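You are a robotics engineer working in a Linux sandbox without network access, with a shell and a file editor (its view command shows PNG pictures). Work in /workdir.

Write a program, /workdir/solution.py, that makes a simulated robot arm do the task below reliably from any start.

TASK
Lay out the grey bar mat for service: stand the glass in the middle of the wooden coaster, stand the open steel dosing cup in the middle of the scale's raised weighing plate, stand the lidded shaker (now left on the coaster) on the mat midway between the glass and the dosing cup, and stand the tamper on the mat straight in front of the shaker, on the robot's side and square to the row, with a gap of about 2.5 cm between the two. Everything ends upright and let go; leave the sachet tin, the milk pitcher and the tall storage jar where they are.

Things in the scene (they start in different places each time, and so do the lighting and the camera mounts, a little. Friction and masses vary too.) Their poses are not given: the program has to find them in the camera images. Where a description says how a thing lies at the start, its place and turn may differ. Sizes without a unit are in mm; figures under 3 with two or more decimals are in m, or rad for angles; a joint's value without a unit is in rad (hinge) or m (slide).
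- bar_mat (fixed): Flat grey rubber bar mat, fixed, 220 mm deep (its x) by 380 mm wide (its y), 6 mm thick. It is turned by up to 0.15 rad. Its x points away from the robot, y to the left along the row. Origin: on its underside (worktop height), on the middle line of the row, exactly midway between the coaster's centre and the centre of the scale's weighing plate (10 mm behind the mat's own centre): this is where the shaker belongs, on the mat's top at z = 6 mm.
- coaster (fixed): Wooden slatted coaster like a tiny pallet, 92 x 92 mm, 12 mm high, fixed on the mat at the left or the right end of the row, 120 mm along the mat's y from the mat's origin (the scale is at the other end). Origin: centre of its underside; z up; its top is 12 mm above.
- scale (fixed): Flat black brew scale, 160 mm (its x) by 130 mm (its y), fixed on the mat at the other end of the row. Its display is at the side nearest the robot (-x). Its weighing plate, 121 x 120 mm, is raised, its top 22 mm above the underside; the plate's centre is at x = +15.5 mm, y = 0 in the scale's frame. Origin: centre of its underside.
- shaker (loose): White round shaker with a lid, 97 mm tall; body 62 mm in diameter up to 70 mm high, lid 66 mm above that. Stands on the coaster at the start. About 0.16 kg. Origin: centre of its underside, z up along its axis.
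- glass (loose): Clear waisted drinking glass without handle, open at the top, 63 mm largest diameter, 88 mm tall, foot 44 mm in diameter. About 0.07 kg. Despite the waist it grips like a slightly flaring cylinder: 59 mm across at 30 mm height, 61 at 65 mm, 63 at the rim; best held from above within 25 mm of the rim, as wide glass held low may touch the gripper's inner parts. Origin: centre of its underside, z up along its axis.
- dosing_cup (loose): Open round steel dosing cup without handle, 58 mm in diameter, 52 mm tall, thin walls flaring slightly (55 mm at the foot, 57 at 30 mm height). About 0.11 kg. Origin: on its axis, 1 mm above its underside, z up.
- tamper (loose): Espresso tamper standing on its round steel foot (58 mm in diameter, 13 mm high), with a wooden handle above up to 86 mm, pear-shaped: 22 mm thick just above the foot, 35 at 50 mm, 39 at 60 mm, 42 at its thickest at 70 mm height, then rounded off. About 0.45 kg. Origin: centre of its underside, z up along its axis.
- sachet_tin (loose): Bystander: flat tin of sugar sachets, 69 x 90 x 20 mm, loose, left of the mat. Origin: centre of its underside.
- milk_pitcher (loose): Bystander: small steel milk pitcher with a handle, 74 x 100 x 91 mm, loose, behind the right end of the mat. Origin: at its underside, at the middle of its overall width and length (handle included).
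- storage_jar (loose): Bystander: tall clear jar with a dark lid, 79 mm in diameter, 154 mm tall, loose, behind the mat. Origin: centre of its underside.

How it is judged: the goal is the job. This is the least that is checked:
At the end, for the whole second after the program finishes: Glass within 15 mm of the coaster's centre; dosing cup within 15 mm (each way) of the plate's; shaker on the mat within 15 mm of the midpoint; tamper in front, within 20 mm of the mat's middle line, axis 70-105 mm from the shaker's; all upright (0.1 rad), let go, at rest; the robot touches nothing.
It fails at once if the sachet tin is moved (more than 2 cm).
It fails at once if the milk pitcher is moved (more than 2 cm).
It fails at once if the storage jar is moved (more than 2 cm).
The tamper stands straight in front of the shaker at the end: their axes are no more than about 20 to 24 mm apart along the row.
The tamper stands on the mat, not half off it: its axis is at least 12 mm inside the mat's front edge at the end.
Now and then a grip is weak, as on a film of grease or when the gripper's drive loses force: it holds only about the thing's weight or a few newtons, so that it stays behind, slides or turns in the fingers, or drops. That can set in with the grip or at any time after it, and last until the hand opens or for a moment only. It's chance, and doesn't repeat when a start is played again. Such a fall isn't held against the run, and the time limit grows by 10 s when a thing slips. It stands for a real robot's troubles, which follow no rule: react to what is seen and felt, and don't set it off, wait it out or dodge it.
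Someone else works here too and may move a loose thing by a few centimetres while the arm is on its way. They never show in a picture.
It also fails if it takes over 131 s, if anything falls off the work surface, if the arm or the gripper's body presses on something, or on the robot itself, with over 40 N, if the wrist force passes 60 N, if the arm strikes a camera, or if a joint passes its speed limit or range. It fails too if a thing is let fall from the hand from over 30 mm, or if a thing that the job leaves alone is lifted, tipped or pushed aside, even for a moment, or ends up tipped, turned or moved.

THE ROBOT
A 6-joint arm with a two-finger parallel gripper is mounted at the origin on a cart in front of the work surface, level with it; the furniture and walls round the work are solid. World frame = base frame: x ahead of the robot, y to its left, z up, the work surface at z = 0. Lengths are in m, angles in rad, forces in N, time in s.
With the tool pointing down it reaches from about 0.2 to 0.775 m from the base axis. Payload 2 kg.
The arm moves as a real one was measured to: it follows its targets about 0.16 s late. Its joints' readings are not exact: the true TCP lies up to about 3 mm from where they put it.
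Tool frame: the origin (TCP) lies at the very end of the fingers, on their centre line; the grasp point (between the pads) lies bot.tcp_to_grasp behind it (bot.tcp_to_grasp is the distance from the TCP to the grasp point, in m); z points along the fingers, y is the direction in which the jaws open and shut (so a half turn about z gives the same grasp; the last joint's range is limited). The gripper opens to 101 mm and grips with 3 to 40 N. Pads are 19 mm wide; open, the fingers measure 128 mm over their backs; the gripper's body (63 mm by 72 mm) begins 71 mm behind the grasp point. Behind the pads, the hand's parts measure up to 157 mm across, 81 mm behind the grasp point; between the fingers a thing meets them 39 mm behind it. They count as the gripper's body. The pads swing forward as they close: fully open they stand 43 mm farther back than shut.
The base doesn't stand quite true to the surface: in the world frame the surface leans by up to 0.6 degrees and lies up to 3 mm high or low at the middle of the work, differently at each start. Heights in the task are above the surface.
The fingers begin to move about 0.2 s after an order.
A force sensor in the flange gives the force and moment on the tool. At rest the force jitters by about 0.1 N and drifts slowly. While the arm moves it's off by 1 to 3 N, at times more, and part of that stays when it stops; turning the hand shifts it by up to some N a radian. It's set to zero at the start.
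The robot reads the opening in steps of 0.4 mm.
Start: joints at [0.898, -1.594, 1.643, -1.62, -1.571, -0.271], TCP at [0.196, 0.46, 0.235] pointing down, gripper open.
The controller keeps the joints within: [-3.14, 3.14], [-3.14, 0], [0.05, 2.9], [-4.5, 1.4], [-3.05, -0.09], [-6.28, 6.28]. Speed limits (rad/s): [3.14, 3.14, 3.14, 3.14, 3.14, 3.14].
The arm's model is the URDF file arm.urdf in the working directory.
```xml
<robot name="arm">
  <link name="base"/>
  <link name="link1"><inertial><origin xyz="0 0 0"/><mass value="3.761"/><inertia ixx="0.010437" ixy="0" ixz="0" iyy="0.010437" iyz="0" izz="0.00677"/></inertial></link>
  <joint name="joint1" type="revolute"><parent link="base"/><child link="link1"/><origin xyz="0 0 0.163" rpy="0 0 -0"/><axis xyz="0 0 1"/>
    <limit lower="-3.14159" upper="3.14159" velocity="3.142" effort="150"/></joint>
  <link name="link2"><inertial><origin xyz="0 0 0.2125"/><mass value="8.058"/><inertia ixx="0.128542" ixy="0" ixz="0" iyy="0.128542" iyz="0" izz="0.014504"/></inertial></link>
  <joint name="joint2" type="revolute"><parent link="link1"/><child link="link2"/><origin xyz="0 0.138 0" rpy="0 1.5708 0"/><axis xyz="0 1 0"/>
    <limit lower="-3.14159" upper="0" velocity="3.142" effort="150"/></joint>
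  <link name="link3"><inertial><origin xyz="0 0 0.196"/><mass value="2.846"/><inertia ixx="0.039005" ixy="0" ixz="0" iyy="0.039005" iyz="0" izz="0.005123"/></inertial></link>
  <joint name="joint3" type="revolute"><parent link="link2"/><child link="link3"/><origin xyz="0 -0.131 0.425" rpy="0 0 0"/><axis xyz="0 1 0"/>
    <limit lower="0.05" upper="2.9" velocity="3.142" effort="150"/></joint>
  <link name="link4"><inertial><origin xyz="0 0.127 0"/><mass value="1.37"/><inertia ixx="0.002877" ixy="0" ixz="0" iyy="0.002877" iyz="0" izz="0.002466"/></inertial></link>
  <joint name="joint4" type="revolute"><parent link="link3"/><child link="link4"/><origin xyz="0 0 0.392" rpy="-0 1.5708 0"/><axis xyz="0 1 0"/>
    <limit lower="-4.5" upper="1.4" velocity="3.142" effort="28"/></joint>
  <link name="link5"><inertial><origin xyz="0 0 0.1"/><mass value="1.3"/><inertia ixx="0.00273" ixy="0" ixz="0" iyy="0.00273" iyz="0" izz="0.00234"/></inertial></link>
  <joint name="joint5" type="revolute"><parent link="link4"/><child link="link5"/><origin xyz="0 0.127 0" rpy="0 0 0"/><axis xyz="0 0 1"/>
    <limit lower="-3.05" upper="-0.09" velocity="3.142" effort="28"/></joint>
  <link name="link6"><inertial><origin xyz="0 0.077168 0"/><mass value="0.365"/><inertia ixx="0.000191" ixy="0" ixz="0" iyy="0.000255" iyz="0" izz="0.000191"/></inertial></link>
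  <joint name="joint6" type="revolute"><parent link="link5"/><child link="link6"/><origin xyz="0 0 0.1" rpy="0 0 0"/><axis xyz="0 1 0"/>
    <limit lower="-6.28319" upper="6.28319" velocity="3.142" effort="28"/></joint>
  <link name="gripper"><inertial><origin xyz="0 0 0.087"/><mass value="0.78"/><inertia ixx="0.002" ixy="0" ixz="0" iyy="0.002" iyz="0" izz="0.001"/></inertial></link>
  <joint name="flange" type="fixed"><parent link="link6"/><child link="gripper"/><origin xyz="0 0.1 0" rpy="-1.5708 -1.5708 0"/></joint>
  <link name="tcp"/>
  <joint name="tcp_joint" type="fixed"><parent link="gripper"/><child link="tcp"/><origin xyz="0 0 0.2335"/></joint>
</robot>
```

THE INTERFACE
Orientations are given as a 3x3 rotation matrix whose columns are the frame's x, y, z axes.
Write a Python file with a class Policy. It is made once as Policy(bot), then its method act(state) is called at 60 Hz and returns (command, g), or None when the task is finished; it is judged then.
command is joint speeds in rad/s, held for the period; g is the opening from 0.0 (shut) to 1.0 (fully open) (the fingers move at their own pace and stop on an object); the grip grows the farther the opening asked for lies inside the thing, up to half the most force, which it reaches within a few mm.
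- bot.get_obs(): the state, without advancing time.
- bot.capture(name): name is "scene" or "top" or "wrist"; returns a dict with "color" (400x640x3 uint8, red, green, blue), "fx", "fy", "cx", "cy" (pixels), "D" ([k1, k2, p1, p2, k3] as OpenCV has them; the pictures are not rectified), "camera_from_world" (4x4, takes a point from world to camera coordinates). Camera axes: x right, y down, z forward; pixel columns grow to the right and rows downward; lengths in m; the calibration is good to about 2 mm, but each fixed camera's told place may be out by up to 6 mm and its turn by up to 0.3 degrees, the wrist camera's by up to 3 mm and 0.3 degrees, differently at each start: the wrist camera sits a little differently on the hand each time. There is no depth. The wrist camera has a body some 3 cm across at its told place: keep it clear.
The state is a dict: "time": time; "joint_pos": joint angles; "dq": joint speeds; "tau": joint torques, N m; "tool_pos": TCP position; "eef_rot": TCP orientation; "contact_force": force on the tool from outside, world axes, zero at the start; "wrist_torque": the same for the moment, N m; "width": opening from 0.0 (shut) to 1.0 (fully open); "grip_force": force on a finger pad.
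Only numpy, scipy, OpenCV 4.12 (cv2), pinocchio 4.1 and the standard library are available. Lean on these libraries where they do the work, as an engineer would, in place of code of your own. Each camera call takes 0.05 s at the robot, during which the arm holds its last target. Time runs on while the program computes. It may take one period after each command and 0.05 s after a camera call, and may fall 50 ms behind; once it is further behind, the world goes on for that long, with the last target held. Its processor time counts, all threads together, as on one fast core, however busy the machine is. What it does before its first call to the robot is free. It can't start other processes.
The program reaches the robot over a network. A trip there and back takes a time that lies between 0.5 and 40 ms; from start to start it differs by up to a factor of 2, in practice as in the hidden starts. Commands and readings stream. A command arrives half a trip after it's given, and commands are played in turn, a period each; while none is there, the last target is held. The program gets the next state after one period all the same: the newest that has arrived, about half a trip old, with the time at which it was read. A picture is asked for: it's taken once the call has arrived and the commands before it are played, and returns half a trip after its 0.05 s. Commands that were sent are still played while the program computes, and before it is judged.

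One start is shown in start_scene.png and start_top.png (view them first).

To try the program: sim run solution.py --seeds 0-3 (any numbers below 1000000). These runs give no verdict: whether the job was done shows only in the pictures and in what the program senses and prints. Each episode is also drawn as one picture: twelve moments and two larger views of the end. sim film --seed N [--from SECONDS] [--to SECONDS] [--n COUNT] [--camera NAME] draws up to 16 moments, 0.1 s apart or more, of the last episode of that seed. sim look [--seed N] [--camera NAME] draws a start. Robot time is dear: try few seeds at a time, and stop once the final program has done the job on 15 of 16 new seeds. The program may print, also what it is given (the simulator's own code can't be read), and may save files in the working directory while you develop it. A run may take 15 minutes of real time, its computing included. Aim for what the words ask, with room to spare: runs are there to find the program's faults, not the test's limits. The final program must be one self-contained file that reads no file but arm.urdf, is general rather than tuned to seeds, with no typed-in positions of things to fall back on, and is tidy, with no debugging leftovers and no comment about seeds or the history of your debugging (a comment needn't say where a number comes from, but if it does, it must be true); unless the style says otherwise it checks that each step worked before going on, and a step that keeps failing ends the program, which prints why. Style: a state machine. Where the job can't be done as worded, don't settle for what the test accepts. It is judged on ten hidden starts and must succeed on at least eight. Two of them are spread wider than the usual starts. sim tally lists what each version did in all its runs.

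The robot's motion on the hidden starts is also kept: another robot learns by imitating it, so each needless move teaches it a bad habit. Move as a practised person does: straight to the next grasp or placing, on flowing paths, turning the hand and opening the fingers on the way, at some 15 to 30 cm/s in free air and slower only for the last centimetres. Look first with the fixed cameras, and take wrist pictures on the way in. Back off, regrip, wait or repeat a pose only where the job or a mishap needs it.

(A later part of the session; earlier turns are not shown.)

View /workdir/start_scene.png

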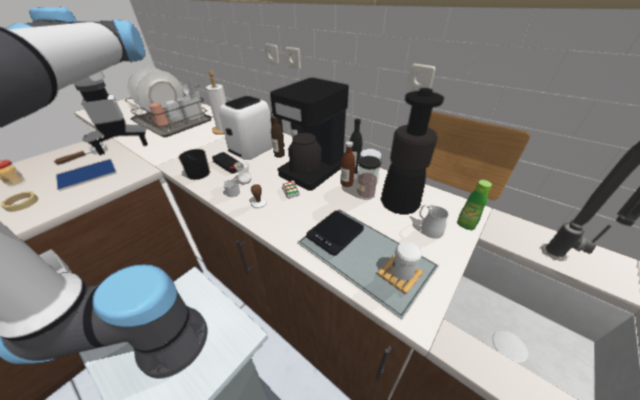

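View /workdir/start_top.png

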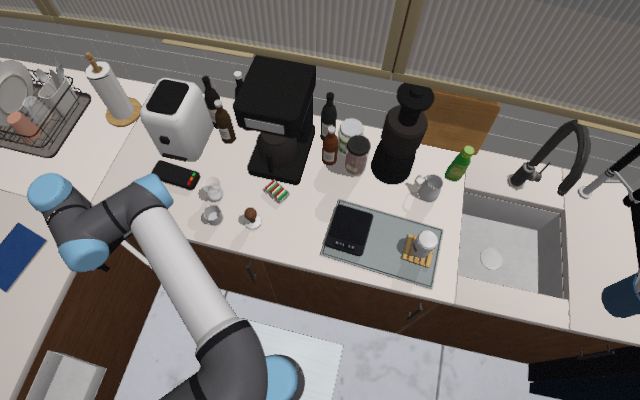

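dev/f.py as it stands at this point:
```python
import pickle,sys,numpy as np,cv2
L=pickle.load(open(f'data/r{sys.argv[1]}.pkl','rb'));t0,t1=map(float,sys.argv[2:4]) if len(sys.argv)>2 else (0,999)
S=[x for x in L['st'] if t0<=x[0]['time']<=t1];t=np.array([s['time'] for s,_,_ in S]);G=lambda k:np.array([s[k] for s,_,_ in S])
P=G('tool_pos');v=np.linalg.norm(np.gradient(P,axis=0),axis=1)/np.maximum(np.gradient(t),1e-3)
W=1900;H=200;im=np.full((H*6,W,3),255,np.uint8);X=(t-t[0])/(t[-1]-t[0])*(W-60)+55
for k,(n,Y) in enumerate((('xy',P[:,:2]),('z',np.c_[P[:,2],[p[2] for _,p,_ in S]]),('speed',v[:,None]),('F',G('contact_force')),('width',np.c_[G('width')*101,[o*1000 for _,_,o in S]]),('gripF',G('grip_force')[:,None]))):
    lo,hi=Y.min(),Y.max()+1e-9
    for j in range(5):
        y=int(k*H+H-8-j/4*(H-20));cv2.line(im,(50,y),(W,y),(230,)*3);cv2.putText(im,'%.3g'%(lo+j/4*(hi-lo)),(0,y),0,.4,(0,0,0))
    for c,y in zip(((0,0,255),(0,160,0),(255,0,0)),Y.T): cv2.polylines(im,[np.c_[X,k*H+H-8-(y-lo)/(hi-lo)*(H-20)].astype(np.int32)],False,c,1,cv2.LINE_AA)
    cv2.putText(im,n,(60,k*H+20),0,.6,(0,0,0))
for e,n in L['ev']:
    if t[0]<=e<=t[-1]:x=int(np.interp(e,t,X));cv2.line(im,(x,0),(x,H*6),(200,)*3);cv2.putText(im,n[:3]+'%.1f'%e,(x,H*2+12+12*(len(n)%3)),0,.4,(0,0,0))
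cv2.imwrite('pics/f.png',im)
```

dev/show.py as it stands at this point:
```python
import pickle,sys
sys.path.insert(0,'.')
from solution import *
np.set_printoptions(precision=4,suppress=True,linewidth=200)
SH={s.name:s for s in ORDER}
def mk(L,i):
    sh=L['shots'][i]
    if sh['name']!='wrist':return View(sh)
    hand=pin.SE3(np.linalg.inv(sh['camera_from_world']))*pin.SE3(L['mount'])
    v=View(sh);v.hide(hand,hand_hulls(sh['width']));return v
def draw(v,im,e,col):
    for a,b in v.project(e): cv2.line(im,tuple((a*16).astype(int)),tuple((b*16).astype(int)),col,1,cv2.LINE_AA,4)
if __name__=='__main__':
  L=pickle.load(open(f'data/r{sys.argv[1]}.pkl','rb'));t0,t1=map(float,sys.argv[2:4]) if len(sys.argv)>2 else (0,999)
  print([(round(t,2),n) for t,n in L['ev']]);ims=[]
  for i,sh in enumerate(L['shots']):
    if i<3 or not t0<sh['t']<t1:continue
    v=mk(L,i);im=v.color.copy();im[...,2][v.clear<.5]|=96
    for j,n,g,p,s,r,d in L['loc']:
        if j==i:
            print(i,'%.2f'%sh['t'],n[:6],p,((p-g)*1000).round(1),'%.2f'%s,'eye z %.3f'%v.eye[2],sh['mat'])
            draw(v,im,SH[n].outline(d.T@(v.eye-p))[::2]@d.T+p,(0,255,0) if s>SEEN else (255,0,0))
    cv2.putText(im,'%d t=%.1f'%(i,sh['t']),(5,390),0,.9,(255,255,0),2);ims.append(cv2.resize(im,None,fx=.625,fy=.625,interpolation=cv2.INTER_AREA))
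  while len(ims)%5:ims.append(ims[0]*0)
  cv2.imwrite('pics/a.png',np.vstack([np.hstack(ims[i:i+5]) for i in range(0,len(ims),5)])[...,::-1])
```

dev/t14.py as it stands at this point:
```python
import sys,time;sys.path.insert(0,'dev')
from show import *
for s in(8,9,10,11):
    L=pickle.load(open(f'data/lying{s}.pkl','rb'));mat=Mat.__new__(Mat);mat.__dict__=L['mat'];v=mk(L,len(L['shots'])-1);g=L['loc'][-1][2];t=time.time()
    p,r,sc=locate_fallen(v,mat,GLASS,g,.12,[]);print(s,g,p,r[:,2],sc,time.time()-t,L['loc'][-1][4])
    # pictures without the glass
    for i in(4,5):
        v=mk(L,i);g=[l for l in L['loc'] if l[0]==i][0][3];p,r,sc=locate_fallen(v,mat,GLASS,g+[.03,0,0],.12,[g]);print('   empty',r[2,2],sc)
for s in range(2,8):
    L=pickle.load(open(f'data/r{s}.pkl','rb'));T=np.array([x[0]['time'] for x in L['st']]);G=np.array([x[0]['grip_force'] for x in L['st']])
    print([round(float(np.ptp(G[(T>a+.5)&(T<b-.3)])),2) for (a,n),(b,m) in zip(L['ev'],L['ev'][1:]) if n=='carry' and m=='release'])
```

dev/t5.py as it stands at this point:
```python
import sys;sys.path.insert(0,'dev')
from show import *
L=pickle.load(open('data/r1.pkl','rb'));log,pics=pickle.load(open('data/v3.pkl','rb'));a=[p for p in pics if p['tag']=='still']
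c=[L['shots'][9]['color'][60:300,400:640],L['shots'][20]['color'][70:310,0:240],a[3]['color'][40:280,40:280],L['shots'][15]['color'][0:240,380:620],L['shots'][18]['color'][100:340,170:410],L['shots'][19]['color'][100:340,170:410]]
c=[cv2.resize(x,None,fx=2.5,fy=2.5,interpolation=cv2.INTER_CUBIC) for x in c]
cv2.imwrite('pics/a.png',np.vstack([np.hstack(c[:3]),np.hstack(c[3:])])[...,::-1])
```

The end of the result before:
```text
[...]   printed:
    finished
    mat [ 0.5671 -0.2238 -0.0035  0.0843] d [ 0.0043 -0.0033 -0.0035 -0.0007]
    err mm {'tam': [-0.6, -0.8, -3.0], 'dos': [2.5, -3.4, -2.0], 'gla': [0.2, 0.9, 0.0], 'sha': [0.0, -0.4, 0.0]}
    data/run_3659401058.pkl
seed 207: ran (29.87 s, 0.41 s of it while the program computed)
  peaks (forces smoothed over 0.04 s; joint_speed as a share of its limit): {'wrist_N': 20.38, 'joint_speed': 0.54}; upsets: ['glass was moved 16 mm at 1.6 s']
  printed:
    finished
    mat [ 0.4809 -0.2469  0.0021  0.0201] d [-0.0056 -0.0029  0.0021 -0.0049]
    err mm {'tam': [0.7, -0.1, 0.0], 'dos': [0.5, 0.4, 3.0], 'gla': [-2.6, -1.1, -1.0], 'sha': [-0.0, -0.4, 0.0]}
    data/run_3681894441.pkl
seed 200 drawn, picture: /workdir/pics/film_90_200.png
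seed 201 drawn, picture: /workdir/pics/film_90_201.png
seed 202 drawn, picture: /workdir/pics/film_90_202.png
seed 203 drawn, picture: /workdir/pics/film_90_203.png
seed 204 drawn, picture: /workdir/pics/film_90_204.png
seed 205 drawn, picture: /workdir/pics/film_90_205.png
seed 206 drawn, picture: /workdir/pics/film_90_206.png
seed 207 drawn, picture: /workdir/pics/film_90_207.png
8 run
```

```bash
cd /workdir; python3 dev/f.py 205; cat > dev/t17.py <<'E'
import sys;sys.path.insert(0,'dev')
from show import *
ims=[];sc={};cz=[]
for s in range(200,208):
    L=pickle.load(open(f'data/r{s}.pkl','rb'));mat=Mat.__new__(Mat);mat.__dict__=L['mat']
    for j,n,g,p,c,r,d in L['loc']:sc.setdefault((n,r),[]).append(round(c,2))
    i=len(L['shots'])-1;v=mk(L,i);im=v.color.copy()
    for c,h,z in((mat.plate,.06,PLATE_TOP),(-mat.plate,.046,COASTER_TOP)):
        P=mat.to_world(np.array([[c[0]+a*h,c[1]+b*h,z] for a,b in((1,1),(1,-1),(-1,-1),(-1,1))]))
        for q in v.project(P):cv2.circle(im,tuple(q.round().astype(int)),2,(255,0,0),-1)
    im=(255*(im/255)**.7).astype(np.uint8)
    for k in ORDER:
        p=mat.goal(k)
        for q in v.project(k.outline(v.eye-p)[::3,0]+p):cv2.circle(im,tuple(q.round().astype(int)),1,(0,200,0),-1)
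    ims.append(im)
    # coaster centre from the picture after the shaker left it
    i=[l[0] for l in L['loc'] if l[1]=='shaker' and l[5]==.045][0];v=mk(L,i)
    e=np.vstack([np.stack([p[:-1],p[1:]],1) for p in(side_points(sd,0) for sd in box_sides((-.046,.046,-.046,.046)))]);best=(0,)
    for t in span(.25,.02):
        P=mat.goal(GLASS)+grid(span(.015,.001),span(.015,.001),[0.]);m=v.match(e@about_z(mat.pose[3]+t).T,P,v.sharp,80)
        if m.max()>best[0]:best=(m.max(),(P[m.argmax()]-mat.goal(GLASS))[:2]*1000,t)
    print(s,'coaster',best)
for k,x in sc.items():print(k,sorted(x)[:6],np.median(x))
ims.append(ims[0]*0)
cv2.imwrite('pics/a.png',np.vstack([np.hstack(ims[i:i+3]) for i in range(0,9,3)])[...,::-1])
E
python3 dev/t17.py
```

View /workdir/pics/a.png

View /workdir/pics/f.png

```text
200 coaster (np.float32(1.0699004), array([3., 1.]), np.float64(-0.04))
201 coaster (np.float32(0.98636216), array([4., 1.]), np.float64(0.02))
202 coaster (np.float32(0.92962337), array([ 3., -1.]), np.float64(0.08))
203 coaster (np.float32(1.207318), array([3., 1.]), np.float64(-0.02))
204 coaster (np.float32(1.088023), array([2., 0.]), np.float64(0.06))
205 coaster (np.float32(0.9801701), array([3., 1.]), np.float64(-0.12))
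206 coaster (np.float32(0.9669239), array([3., 1.]), np.float64(0.0))
207 coaster (np.float32(1.0084844), array([  3., -14.]), np.float64(-0.06))
('dosing cup', 0.06) [0.93, 0.93, 0.95, 0.99, 1.0, 1.02] 1.09
('tamper', 0.06) [0.84, 0.86, 0.86, 0.88, 0.93, 0.96] 1.0350000000000001
('dosing cup', 0.007) [0.91, 0.92, 0.92, 0.93, 0.93, 0.94] 0.98
('dosing cup', 0.045) [0.95, 1.0, 1.05, 1.06, 1.09, 1.12] 1.2
('shaker', 0.06) [0.81, 0.83, 0.83, 0.96, 0.96, 0.99] 1.0350000000000001
('shaker', 0.007) [0.78, 0.78, 0.87, 0.9, 0.92, 0.94] 0.91
('shaker', 0.045) [1.03, 1.04, 1.06, 1.06, 1.07, 1.1] 1.18
('glass', 0.06) [0.64, 0.65, 0.68, 0.7, 0.79, 0.81] 0.83
('glass', 0.007) [0.53, 0.55, 0.56, 0.59, 0.59, 0.59] 0.605
('glass', 0.045) [0.51, 0.52, 0.58, 0.6, 0.6, 0.61] 0.745
('tamper', 0.007) [0.8, 0.83, 0.84, 0.84, 0.85, 0.85] 0.92
('tamper', 0.045) [1.2, 1.29, 1.3, 1.3, 1.31, 1.31] 1.3050000000000002
('shaker', 0.03) [1.08] 1.08
('glass', 0.03) [0.91] 0.91
('tamper', 0.03) [1.11] 1.11
```

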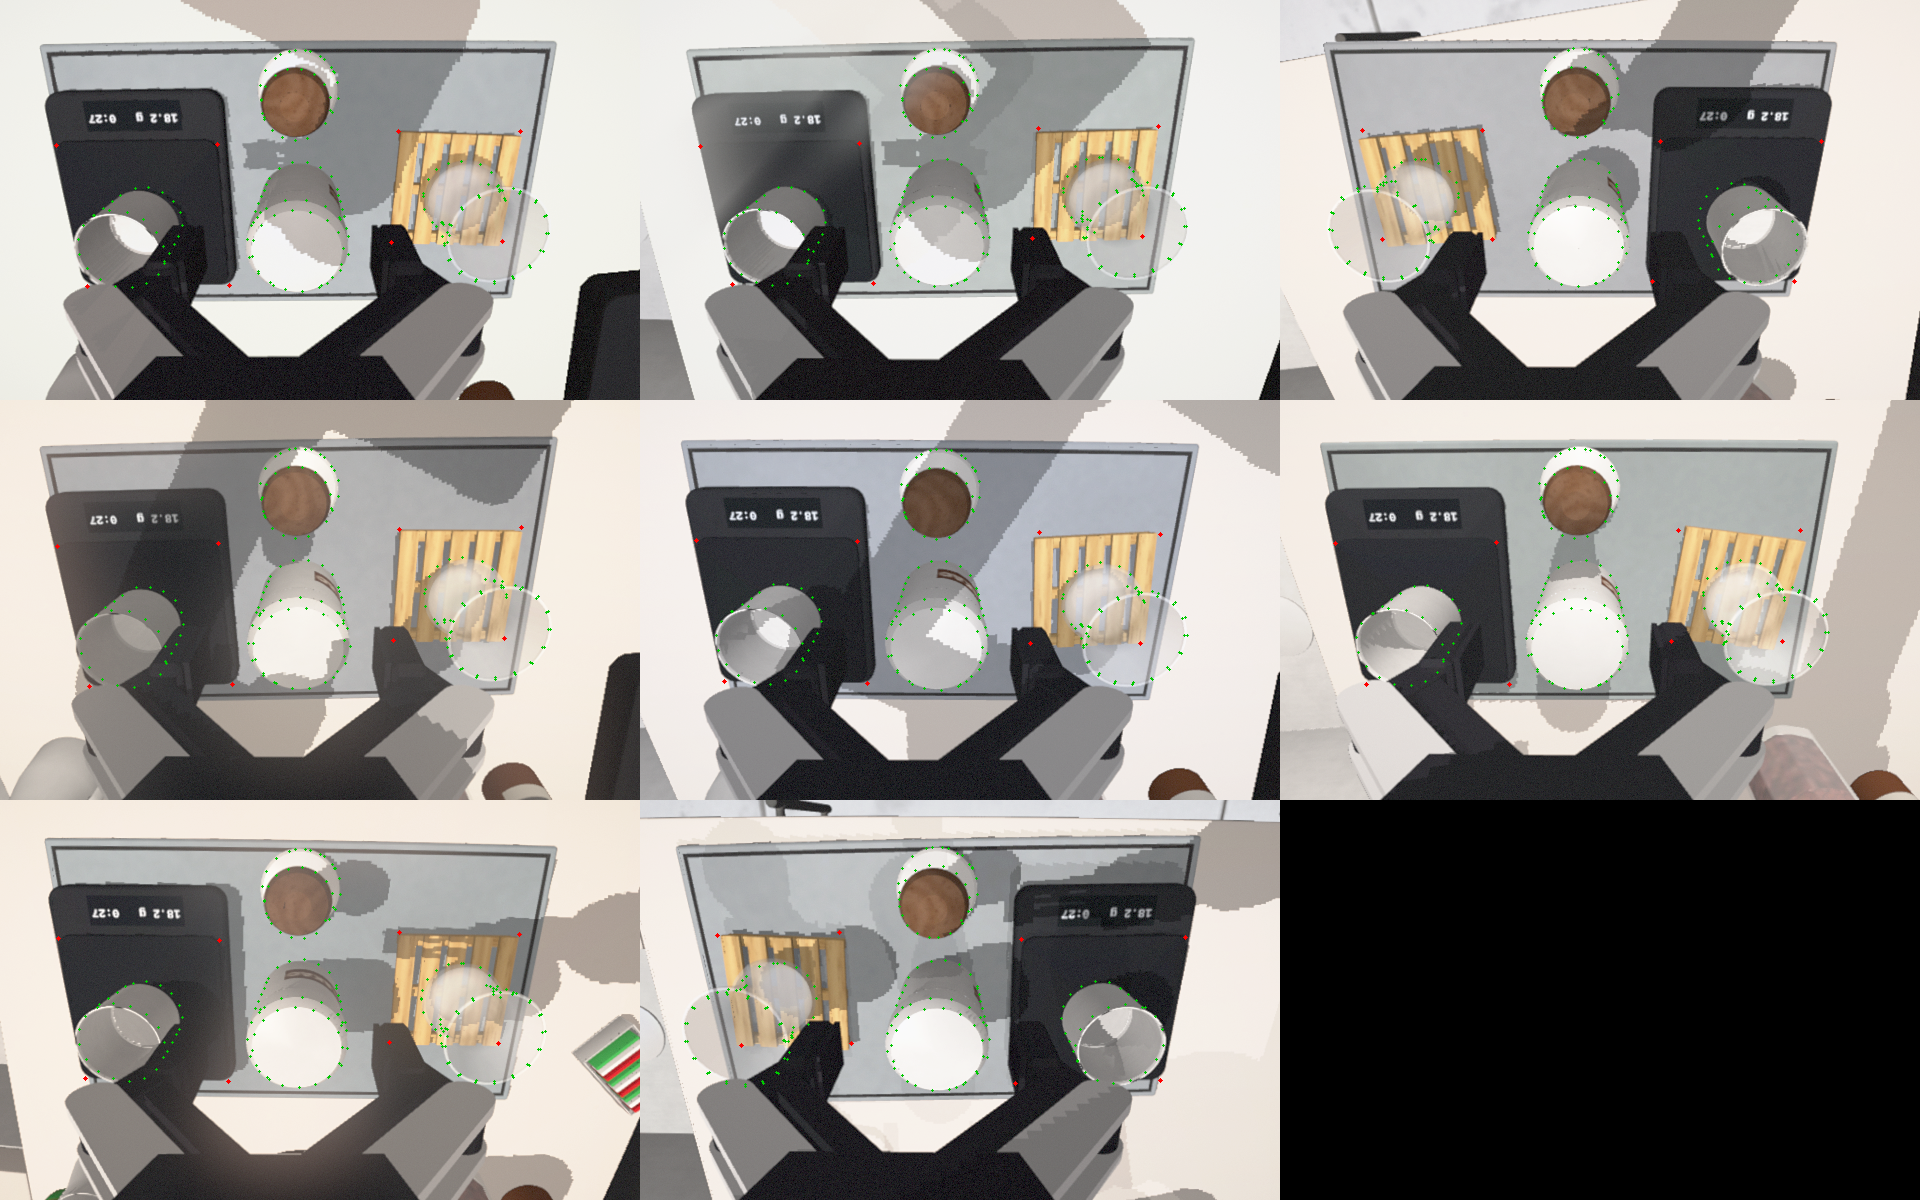

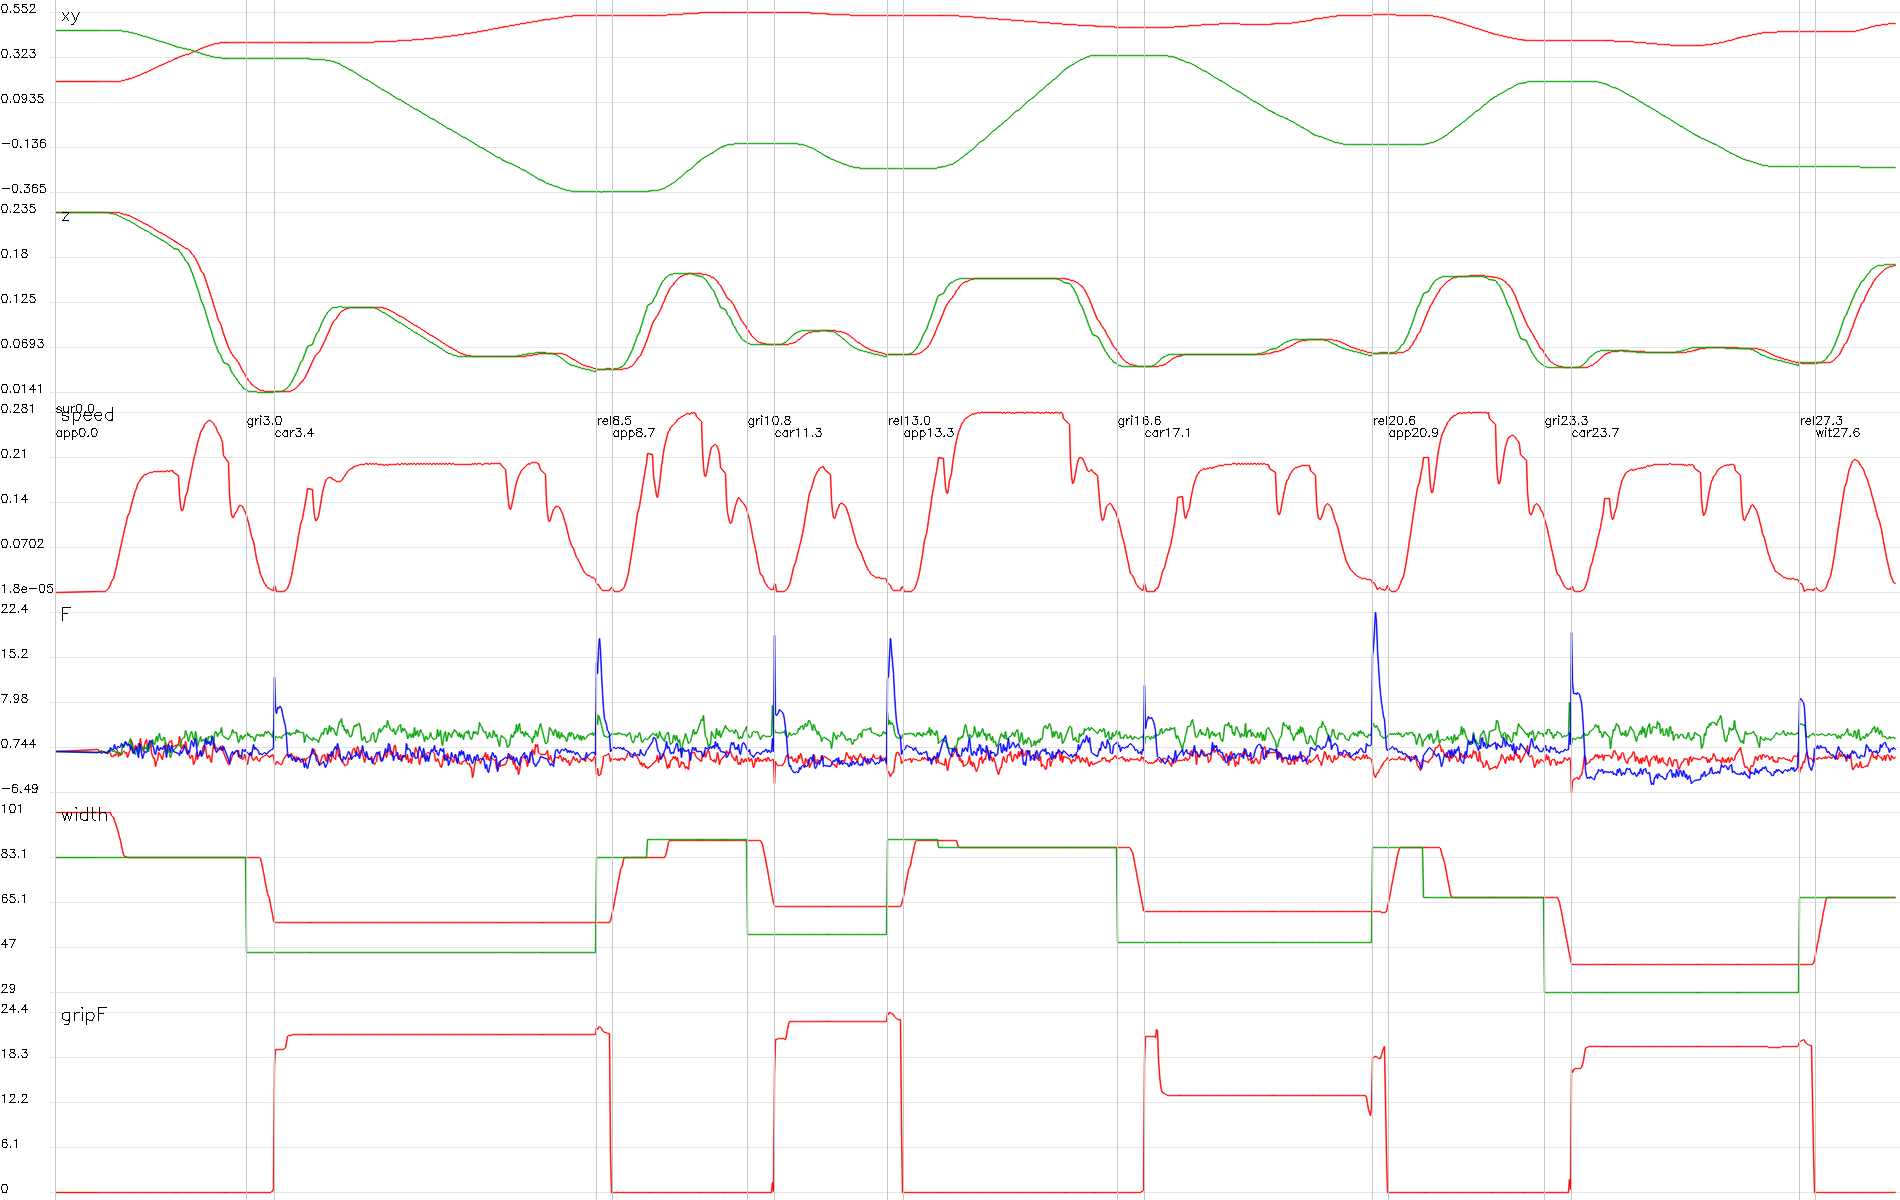

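```bash
cd /workdir; cat > dev/t18.py <<'E'
import sys;sys.path.insert(0,'dev')
from show import *
for s in range(200,208):
    L=pickle.load(open(f'data/r{s}.pkl','rb'));mat=Mat.__new__(Mat);mat.__dict__=L['mat'];T=np.array([x[0]['time'] for x in L['st']])
    ls=[l for l in L['loc'] if l[1]=='dosing cup' and l[5]==.045];g=mat.goal(CUP)
    V=[mk(L,i) for i in(ls[0][0],ls[0][0]+1,ls[-1][0])];P=g+grid(span(.01,.0005),span(.01,.0005),span(.008,.001));m=sum(v.match_shape(CUP,P,v.sharp,96) for v in V)
    rel=[t for t,n in L['ev'] if n=='release'];land=[(L['st'][np.searchsorted(T,t)][0]['tool_pos']-mat.goal(k)-UP*(k.grip_height-fingertip_lag(k.grip_width)))*1000 for t,k in zip(rel,ORDER)]
    print(s,[((l[3]-g)*1000).round(1).tolist() for l in ls],((P[m.argmax()]-g)*1000).round(1),'mat then',((L['shots'][ls[0][0]]['mat']-mat.pose)*1000).round(1),'land',land[0].round(1),[round(float(x[2]),1) for x in land])
E
python3 dev/t18.py
```

```text
200 [[1.7, -2.0, -1.5], [2.1, -3.4, 0.0]] [ 0.5 -1.   4. ] mat then [ 0.1 -1.  -1.5 -1.9] land [ 1.5  0.9 -1.7] [-1.7, 0.7, 1.0, -2.1]
201 [[-0.2, -0.2, 1.2], [-0.5, -0.9, 0.0]] [-0.5  0.   1. ] mat then [-0.1 -0.1  0.1 -1.4] land [ 0.5  1.3 -0.8] [-0.8, -0.7, -2.8, -2.1]
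202 [[1.5, 5.4, 4.7], [2.6, 6.5, 0.0]] [1.5 5.5 3. ] mat then [ 2.2  5.3 -0.2  6.3] land [ 3.3  7.4 -2.5] [-2.5, 0.9, 1.4, -0.3]
203 [[0.4, -0.8, 5.3], [1.5, -3.3, 0.0]] [ 0.5 -0.5  5. ] mat then [ 0.1 -0.7 -1.1  0.9] land [ 1.6 -0.2 -3.4] [-3.4, -1.0, 1.4, -0.6]
204 [[-0.3, 0.7, 2.8], [1.2, -1.8, 0.0]] [0.  0.5 3. ] mat then [-0.8  0.8 -0.3  0.3] land [ 2.2  2.3 -7.6] [-7.6, -0.2, 2.9, -0.3]
205 [[-0.5, 1.1, 3.7], [0.0, -0.4, 2.0]] [-0.5  1.   4. ] mat then [ 0.1  0.1 -0.4  2.1] land [0.8 2.9 0.2] [0.2, -0.3, 0.4, -3.9]
206 [[-0.1, -1.0, 5.5], [2.5, -3.4, -2.0]] [ 0. -1.  5.] mat then [-0.1 -1.  -0.7 -0.4] land [ 0.9  0.3 -2.2] [-2.2, -0.2, 1.6, -3.8]
207 [[0.9, 0.6, 3.4], [0.5, 0.4, 3.0]] [0.5 0.5 3. ] mat then [ 1.3  1.  -0.2  5.1] land [ 1.7  3.9 -1.2] [-1.2, 0.7, -0.8, -2.7]
```

```bash
cd /workdir; cat > dev/t19.py <<'E'
import sys;sys.path.insert(0,'dev')
from show import *
ims=[]
for s in list(range(200,208))+[2,4,7,12,14,15]:
    L=pickle.load(open(f'data/r{s}.pkl','rb'));fin=L['mat']['pose'];mat=Mat([mk(L,1),mk(L,2)]);rel=[t for t,n in L['ev'] if n=='release'][0]
    ref=Mat([mk(L,1),mk(L,2)]);ref.pose=fin;o=''
    for i,sh in enumerate(L['shots']):
        if i<3 or sh['t']>rel or sh['name']!='wrist':continue
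        v=mk(L,i);l=[l for l in L['loc'] if l[0]==i][0]
        if l[5]<.01:v.hide(pin.SE3.Identity(),[l[3]+grid([-.03,.03],[-.03,.03],[0,.052])])
        n=len(mat.sightings);mat.refine(v);new=mat.sightings[n:]
        o+=' %s%s'%({(int(a),int(b),round(float(c),2)):int(((new[:,4]==a)&(new[:,5]==b)&(new[:,6]==c)).sum()) for a,b,c in new[:,4:7]} or '',((mat.goal(CUP)-ref.goal(CUP))*1000).round(1))
        if s==202 and sh['t']>rel-2.5:
            im=v.color.copy();im[...,2][v.clear<.5]|=96
            for r in new:cv2.circle(im,tuple(v.project(np.r_[r[:2],r[7]+.012]).astype(int)),2,(255,0,0),-1)
            ims.append(im)
    print(s,o)
cv2.imwrite('pics/a.png',np.hstack(ims)[...,::-1])
E
python3 dev/t19.py
```

View /workdir/pics/a.png

```text
200  [1.9 4.2 0. ] [1.9 4.2 0. ] [1.9 4.2 0. ] {(-1, 0, 0.11): 20, (0, 1, 0.18): 13}[-0.1 -0.7 -2.2] {(1, 0, 0.09): 9, (0, -1, 0.18): 8}[-0.2 -1.  -1.5]
201  [-0.5  4.9  5. ] [-0.5  4.9  5. ] [-0.5  4.9  5. ] {(-1, 0, 0.11): 21, (0, 1, 0.18): 10, (-1, 0, 0.09): 4}[-0.6 -1.6  2.3] {(1, 0, 0.09): 9, (-1, 0, 0.09): 6, (0, -1, 0.18): 7}[-0.3 -0.1  0.1]
202  [-1.5  4.7  4.1] [-1.5  4.7  4.1] [-1.5  4.7  4.1] {(0, 1, 0.18): 8}[-0.7  9.5  2.3] {(1, 0, 0.09): 4, (0, 1, 0.18): 7, (0, -1, -0.05): 4}[1.4 6.9 0.3]
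203  [6.7 7.6 0.7] [6.7 7.6 0.7] [6.7 7.6 0.7] {(-1, 0, 0.11): 20, (0, 1, 0.18): 14}[ 0.9  0.5 -3.2] {(1, 0, 0.09): 9, (-1, 0, 0.11): 26, (-1, 0, 0.09): 8, (0, -1, 0.18): 4}[ 0.2 -0.7 -1.1]
204  [2.9 1.5 0.4] [2.9 1.5 0.4] [2.9 1.5 0.4] {(-1, 0, 0.11): 20, (0, 1, 0.18): 11, (-1, 0, 0.09): 4}[-0.6  0.9 -0.5] {(-1, 0, 0.11): 25, (-1, 0, 0.09): 6, (0, -1, 0.18): 5}[-0.8  0.8 -0.3]
205  [7.1 5.  0. ] [7.1 5.  0. ] [7.1 5.  0. ] {(-1, 0, 0.11): 27, (0, 1, 0.18): 12}[ 0.4  0.9 -2.2] {(1, 0, 0.09): 9, (-1, 0, 0.09): 7, (0, -1, 0.18): 9}[ 0.4  0.1 -0.4]
206  [-4.2  3.4  3.5] [-4.2  3.4  3.5] [-4.2  3.4  3.5] [-4.2  3.4  3.5] {(-1, 0, 0.11): 27, (0, 1, 0.18): 15}[-0.1 -2.5  1.7] {(1, 0, 0.09): 9, (-1, 0, 0.09): 6, (0, -1, 0.18): 9}[-0.1 -1.  -0.7]
207  [ 5.   2.9 -2.1] [ 5.   2.9 -2.1] [ 5.   2.9 -2.1] {(1, 0, 0.09): 7, (1, 0, 0.07): 6}[ 1.8  2.8 -2.8] {(1, 0, 0.09): 5, (0, 1, 0.18): 4, (0, -1, -0.05): 12}[ 0.7  1.  -0.2]
2  [-1.8  3.8  1.3] [-1.8  3.8  1.3] [-1.8  3.8  1.3] [-1.8  3.8  1.3] [-1.8  3.8  1.3] {(1, 0, 0.09): 4, (0, 1, 0.18): 4, (0, -1, -0.05): 9}[-1.7  1.   0.7]
4  [-1.8  6.5 -2.4] [-1.8  6.5 -2.4] [-1.8  6.5 -2.4] [-1.8  6.5 -2.4] {(0, 1, 0.18): 9}[-1.6  8.5 -3.1] {(0, 1, 0.18): 5, (0, -1, -0.05): 10}[-1.6  7.6 -3.5]
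7  [-1.3  5.4 -1. ] [-1.3  5.4 -1. ] [-1.3  5.4 -1. ] [-1.3  5.4 -1. ] {(0, -1, -0.05): 10}[-1.4  1.3  0.7]
12  [ 1.   3.6 -1.8] [ 1.   3.6 -1.8] [ 1.   3.6 -1.8] [ 1.   3.6 -1.8] {(-1, 0, 0.11): 20, (0, 1, 0.18): 15}[-0.6  1.9 -2.8] {(-1, 0, 0.11): 31, (0, 1, 0.18): 13, (-1, 0, 0.09): 6, (0, -1, 0.18): 4}[-1.1  0.2 -0.5] {(-1, 0, 0.11): 32, (0, 1, 0.18): 12, (0, -1, 0.18): 4}[-1.2  0.  -0.4] {(-1, 0, 0.11): 31, (0, 1, 0.18): 9}[-1.1  0.  -0.6] {(1, 0, 0.09): 10, (-1, 0, 0.11): 26, (-1, 0, 0.09): 6, (0, -1, 0.18): 7}[-1.2 -0.1 -0.3]
14  [ 0.6 10.1 -0.4] [ 0.6 10.1 -0.4] [ 0.6 10.1 -0.4] [ 0.6 10.1 -0.4] [ 0.6 10.1 -0.4] [ 0.6 10.1 -0.4] [ 0.6 10.1 -0.4] {(-1, 0, 0.11): 20, (0, 1, 0.18): 12}[ 1.1  2.6 -3.4] {(1, 0, 0.09): 9, (-1, 0, 0.09): 5, (0, -1, 0.18): 8}[ 0.4  0.6 -0.3]
15  [-2.6  6.5  2.2] [-2.6  6.5  2.2] [-2.6  6.5  2.2] {(-1, 0, 0.11): 29, (0, 1, 0.18): 14, (-1, 0, 0.09): 10, (0, 1, -0.05): 13, (0, -1, 0.18): 7}[-0.7  0.2 -0.7] {(1, 0, 0.09): 7, (-1, 0, 0.11): 30, (0, 1, 0.18): 14, (-1, 0, 0.09): 10, (0, 1, -0.05): 13, (0, -1, 0.18): 7}[-0.6  0.2 -0.7] {(-1, 0, 0.11): 27, (0, 1, 0.18): 8, (-1, 0, 0.09): 9}[-0.6  0.1 -1.2] {(1, 0, 0.09): 10, (-1, 0, 0.11): 26, (-1, 0, 0.09): 10, (0, -1, 0.18): 9}[-0.2  0.1 -1.2]
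```

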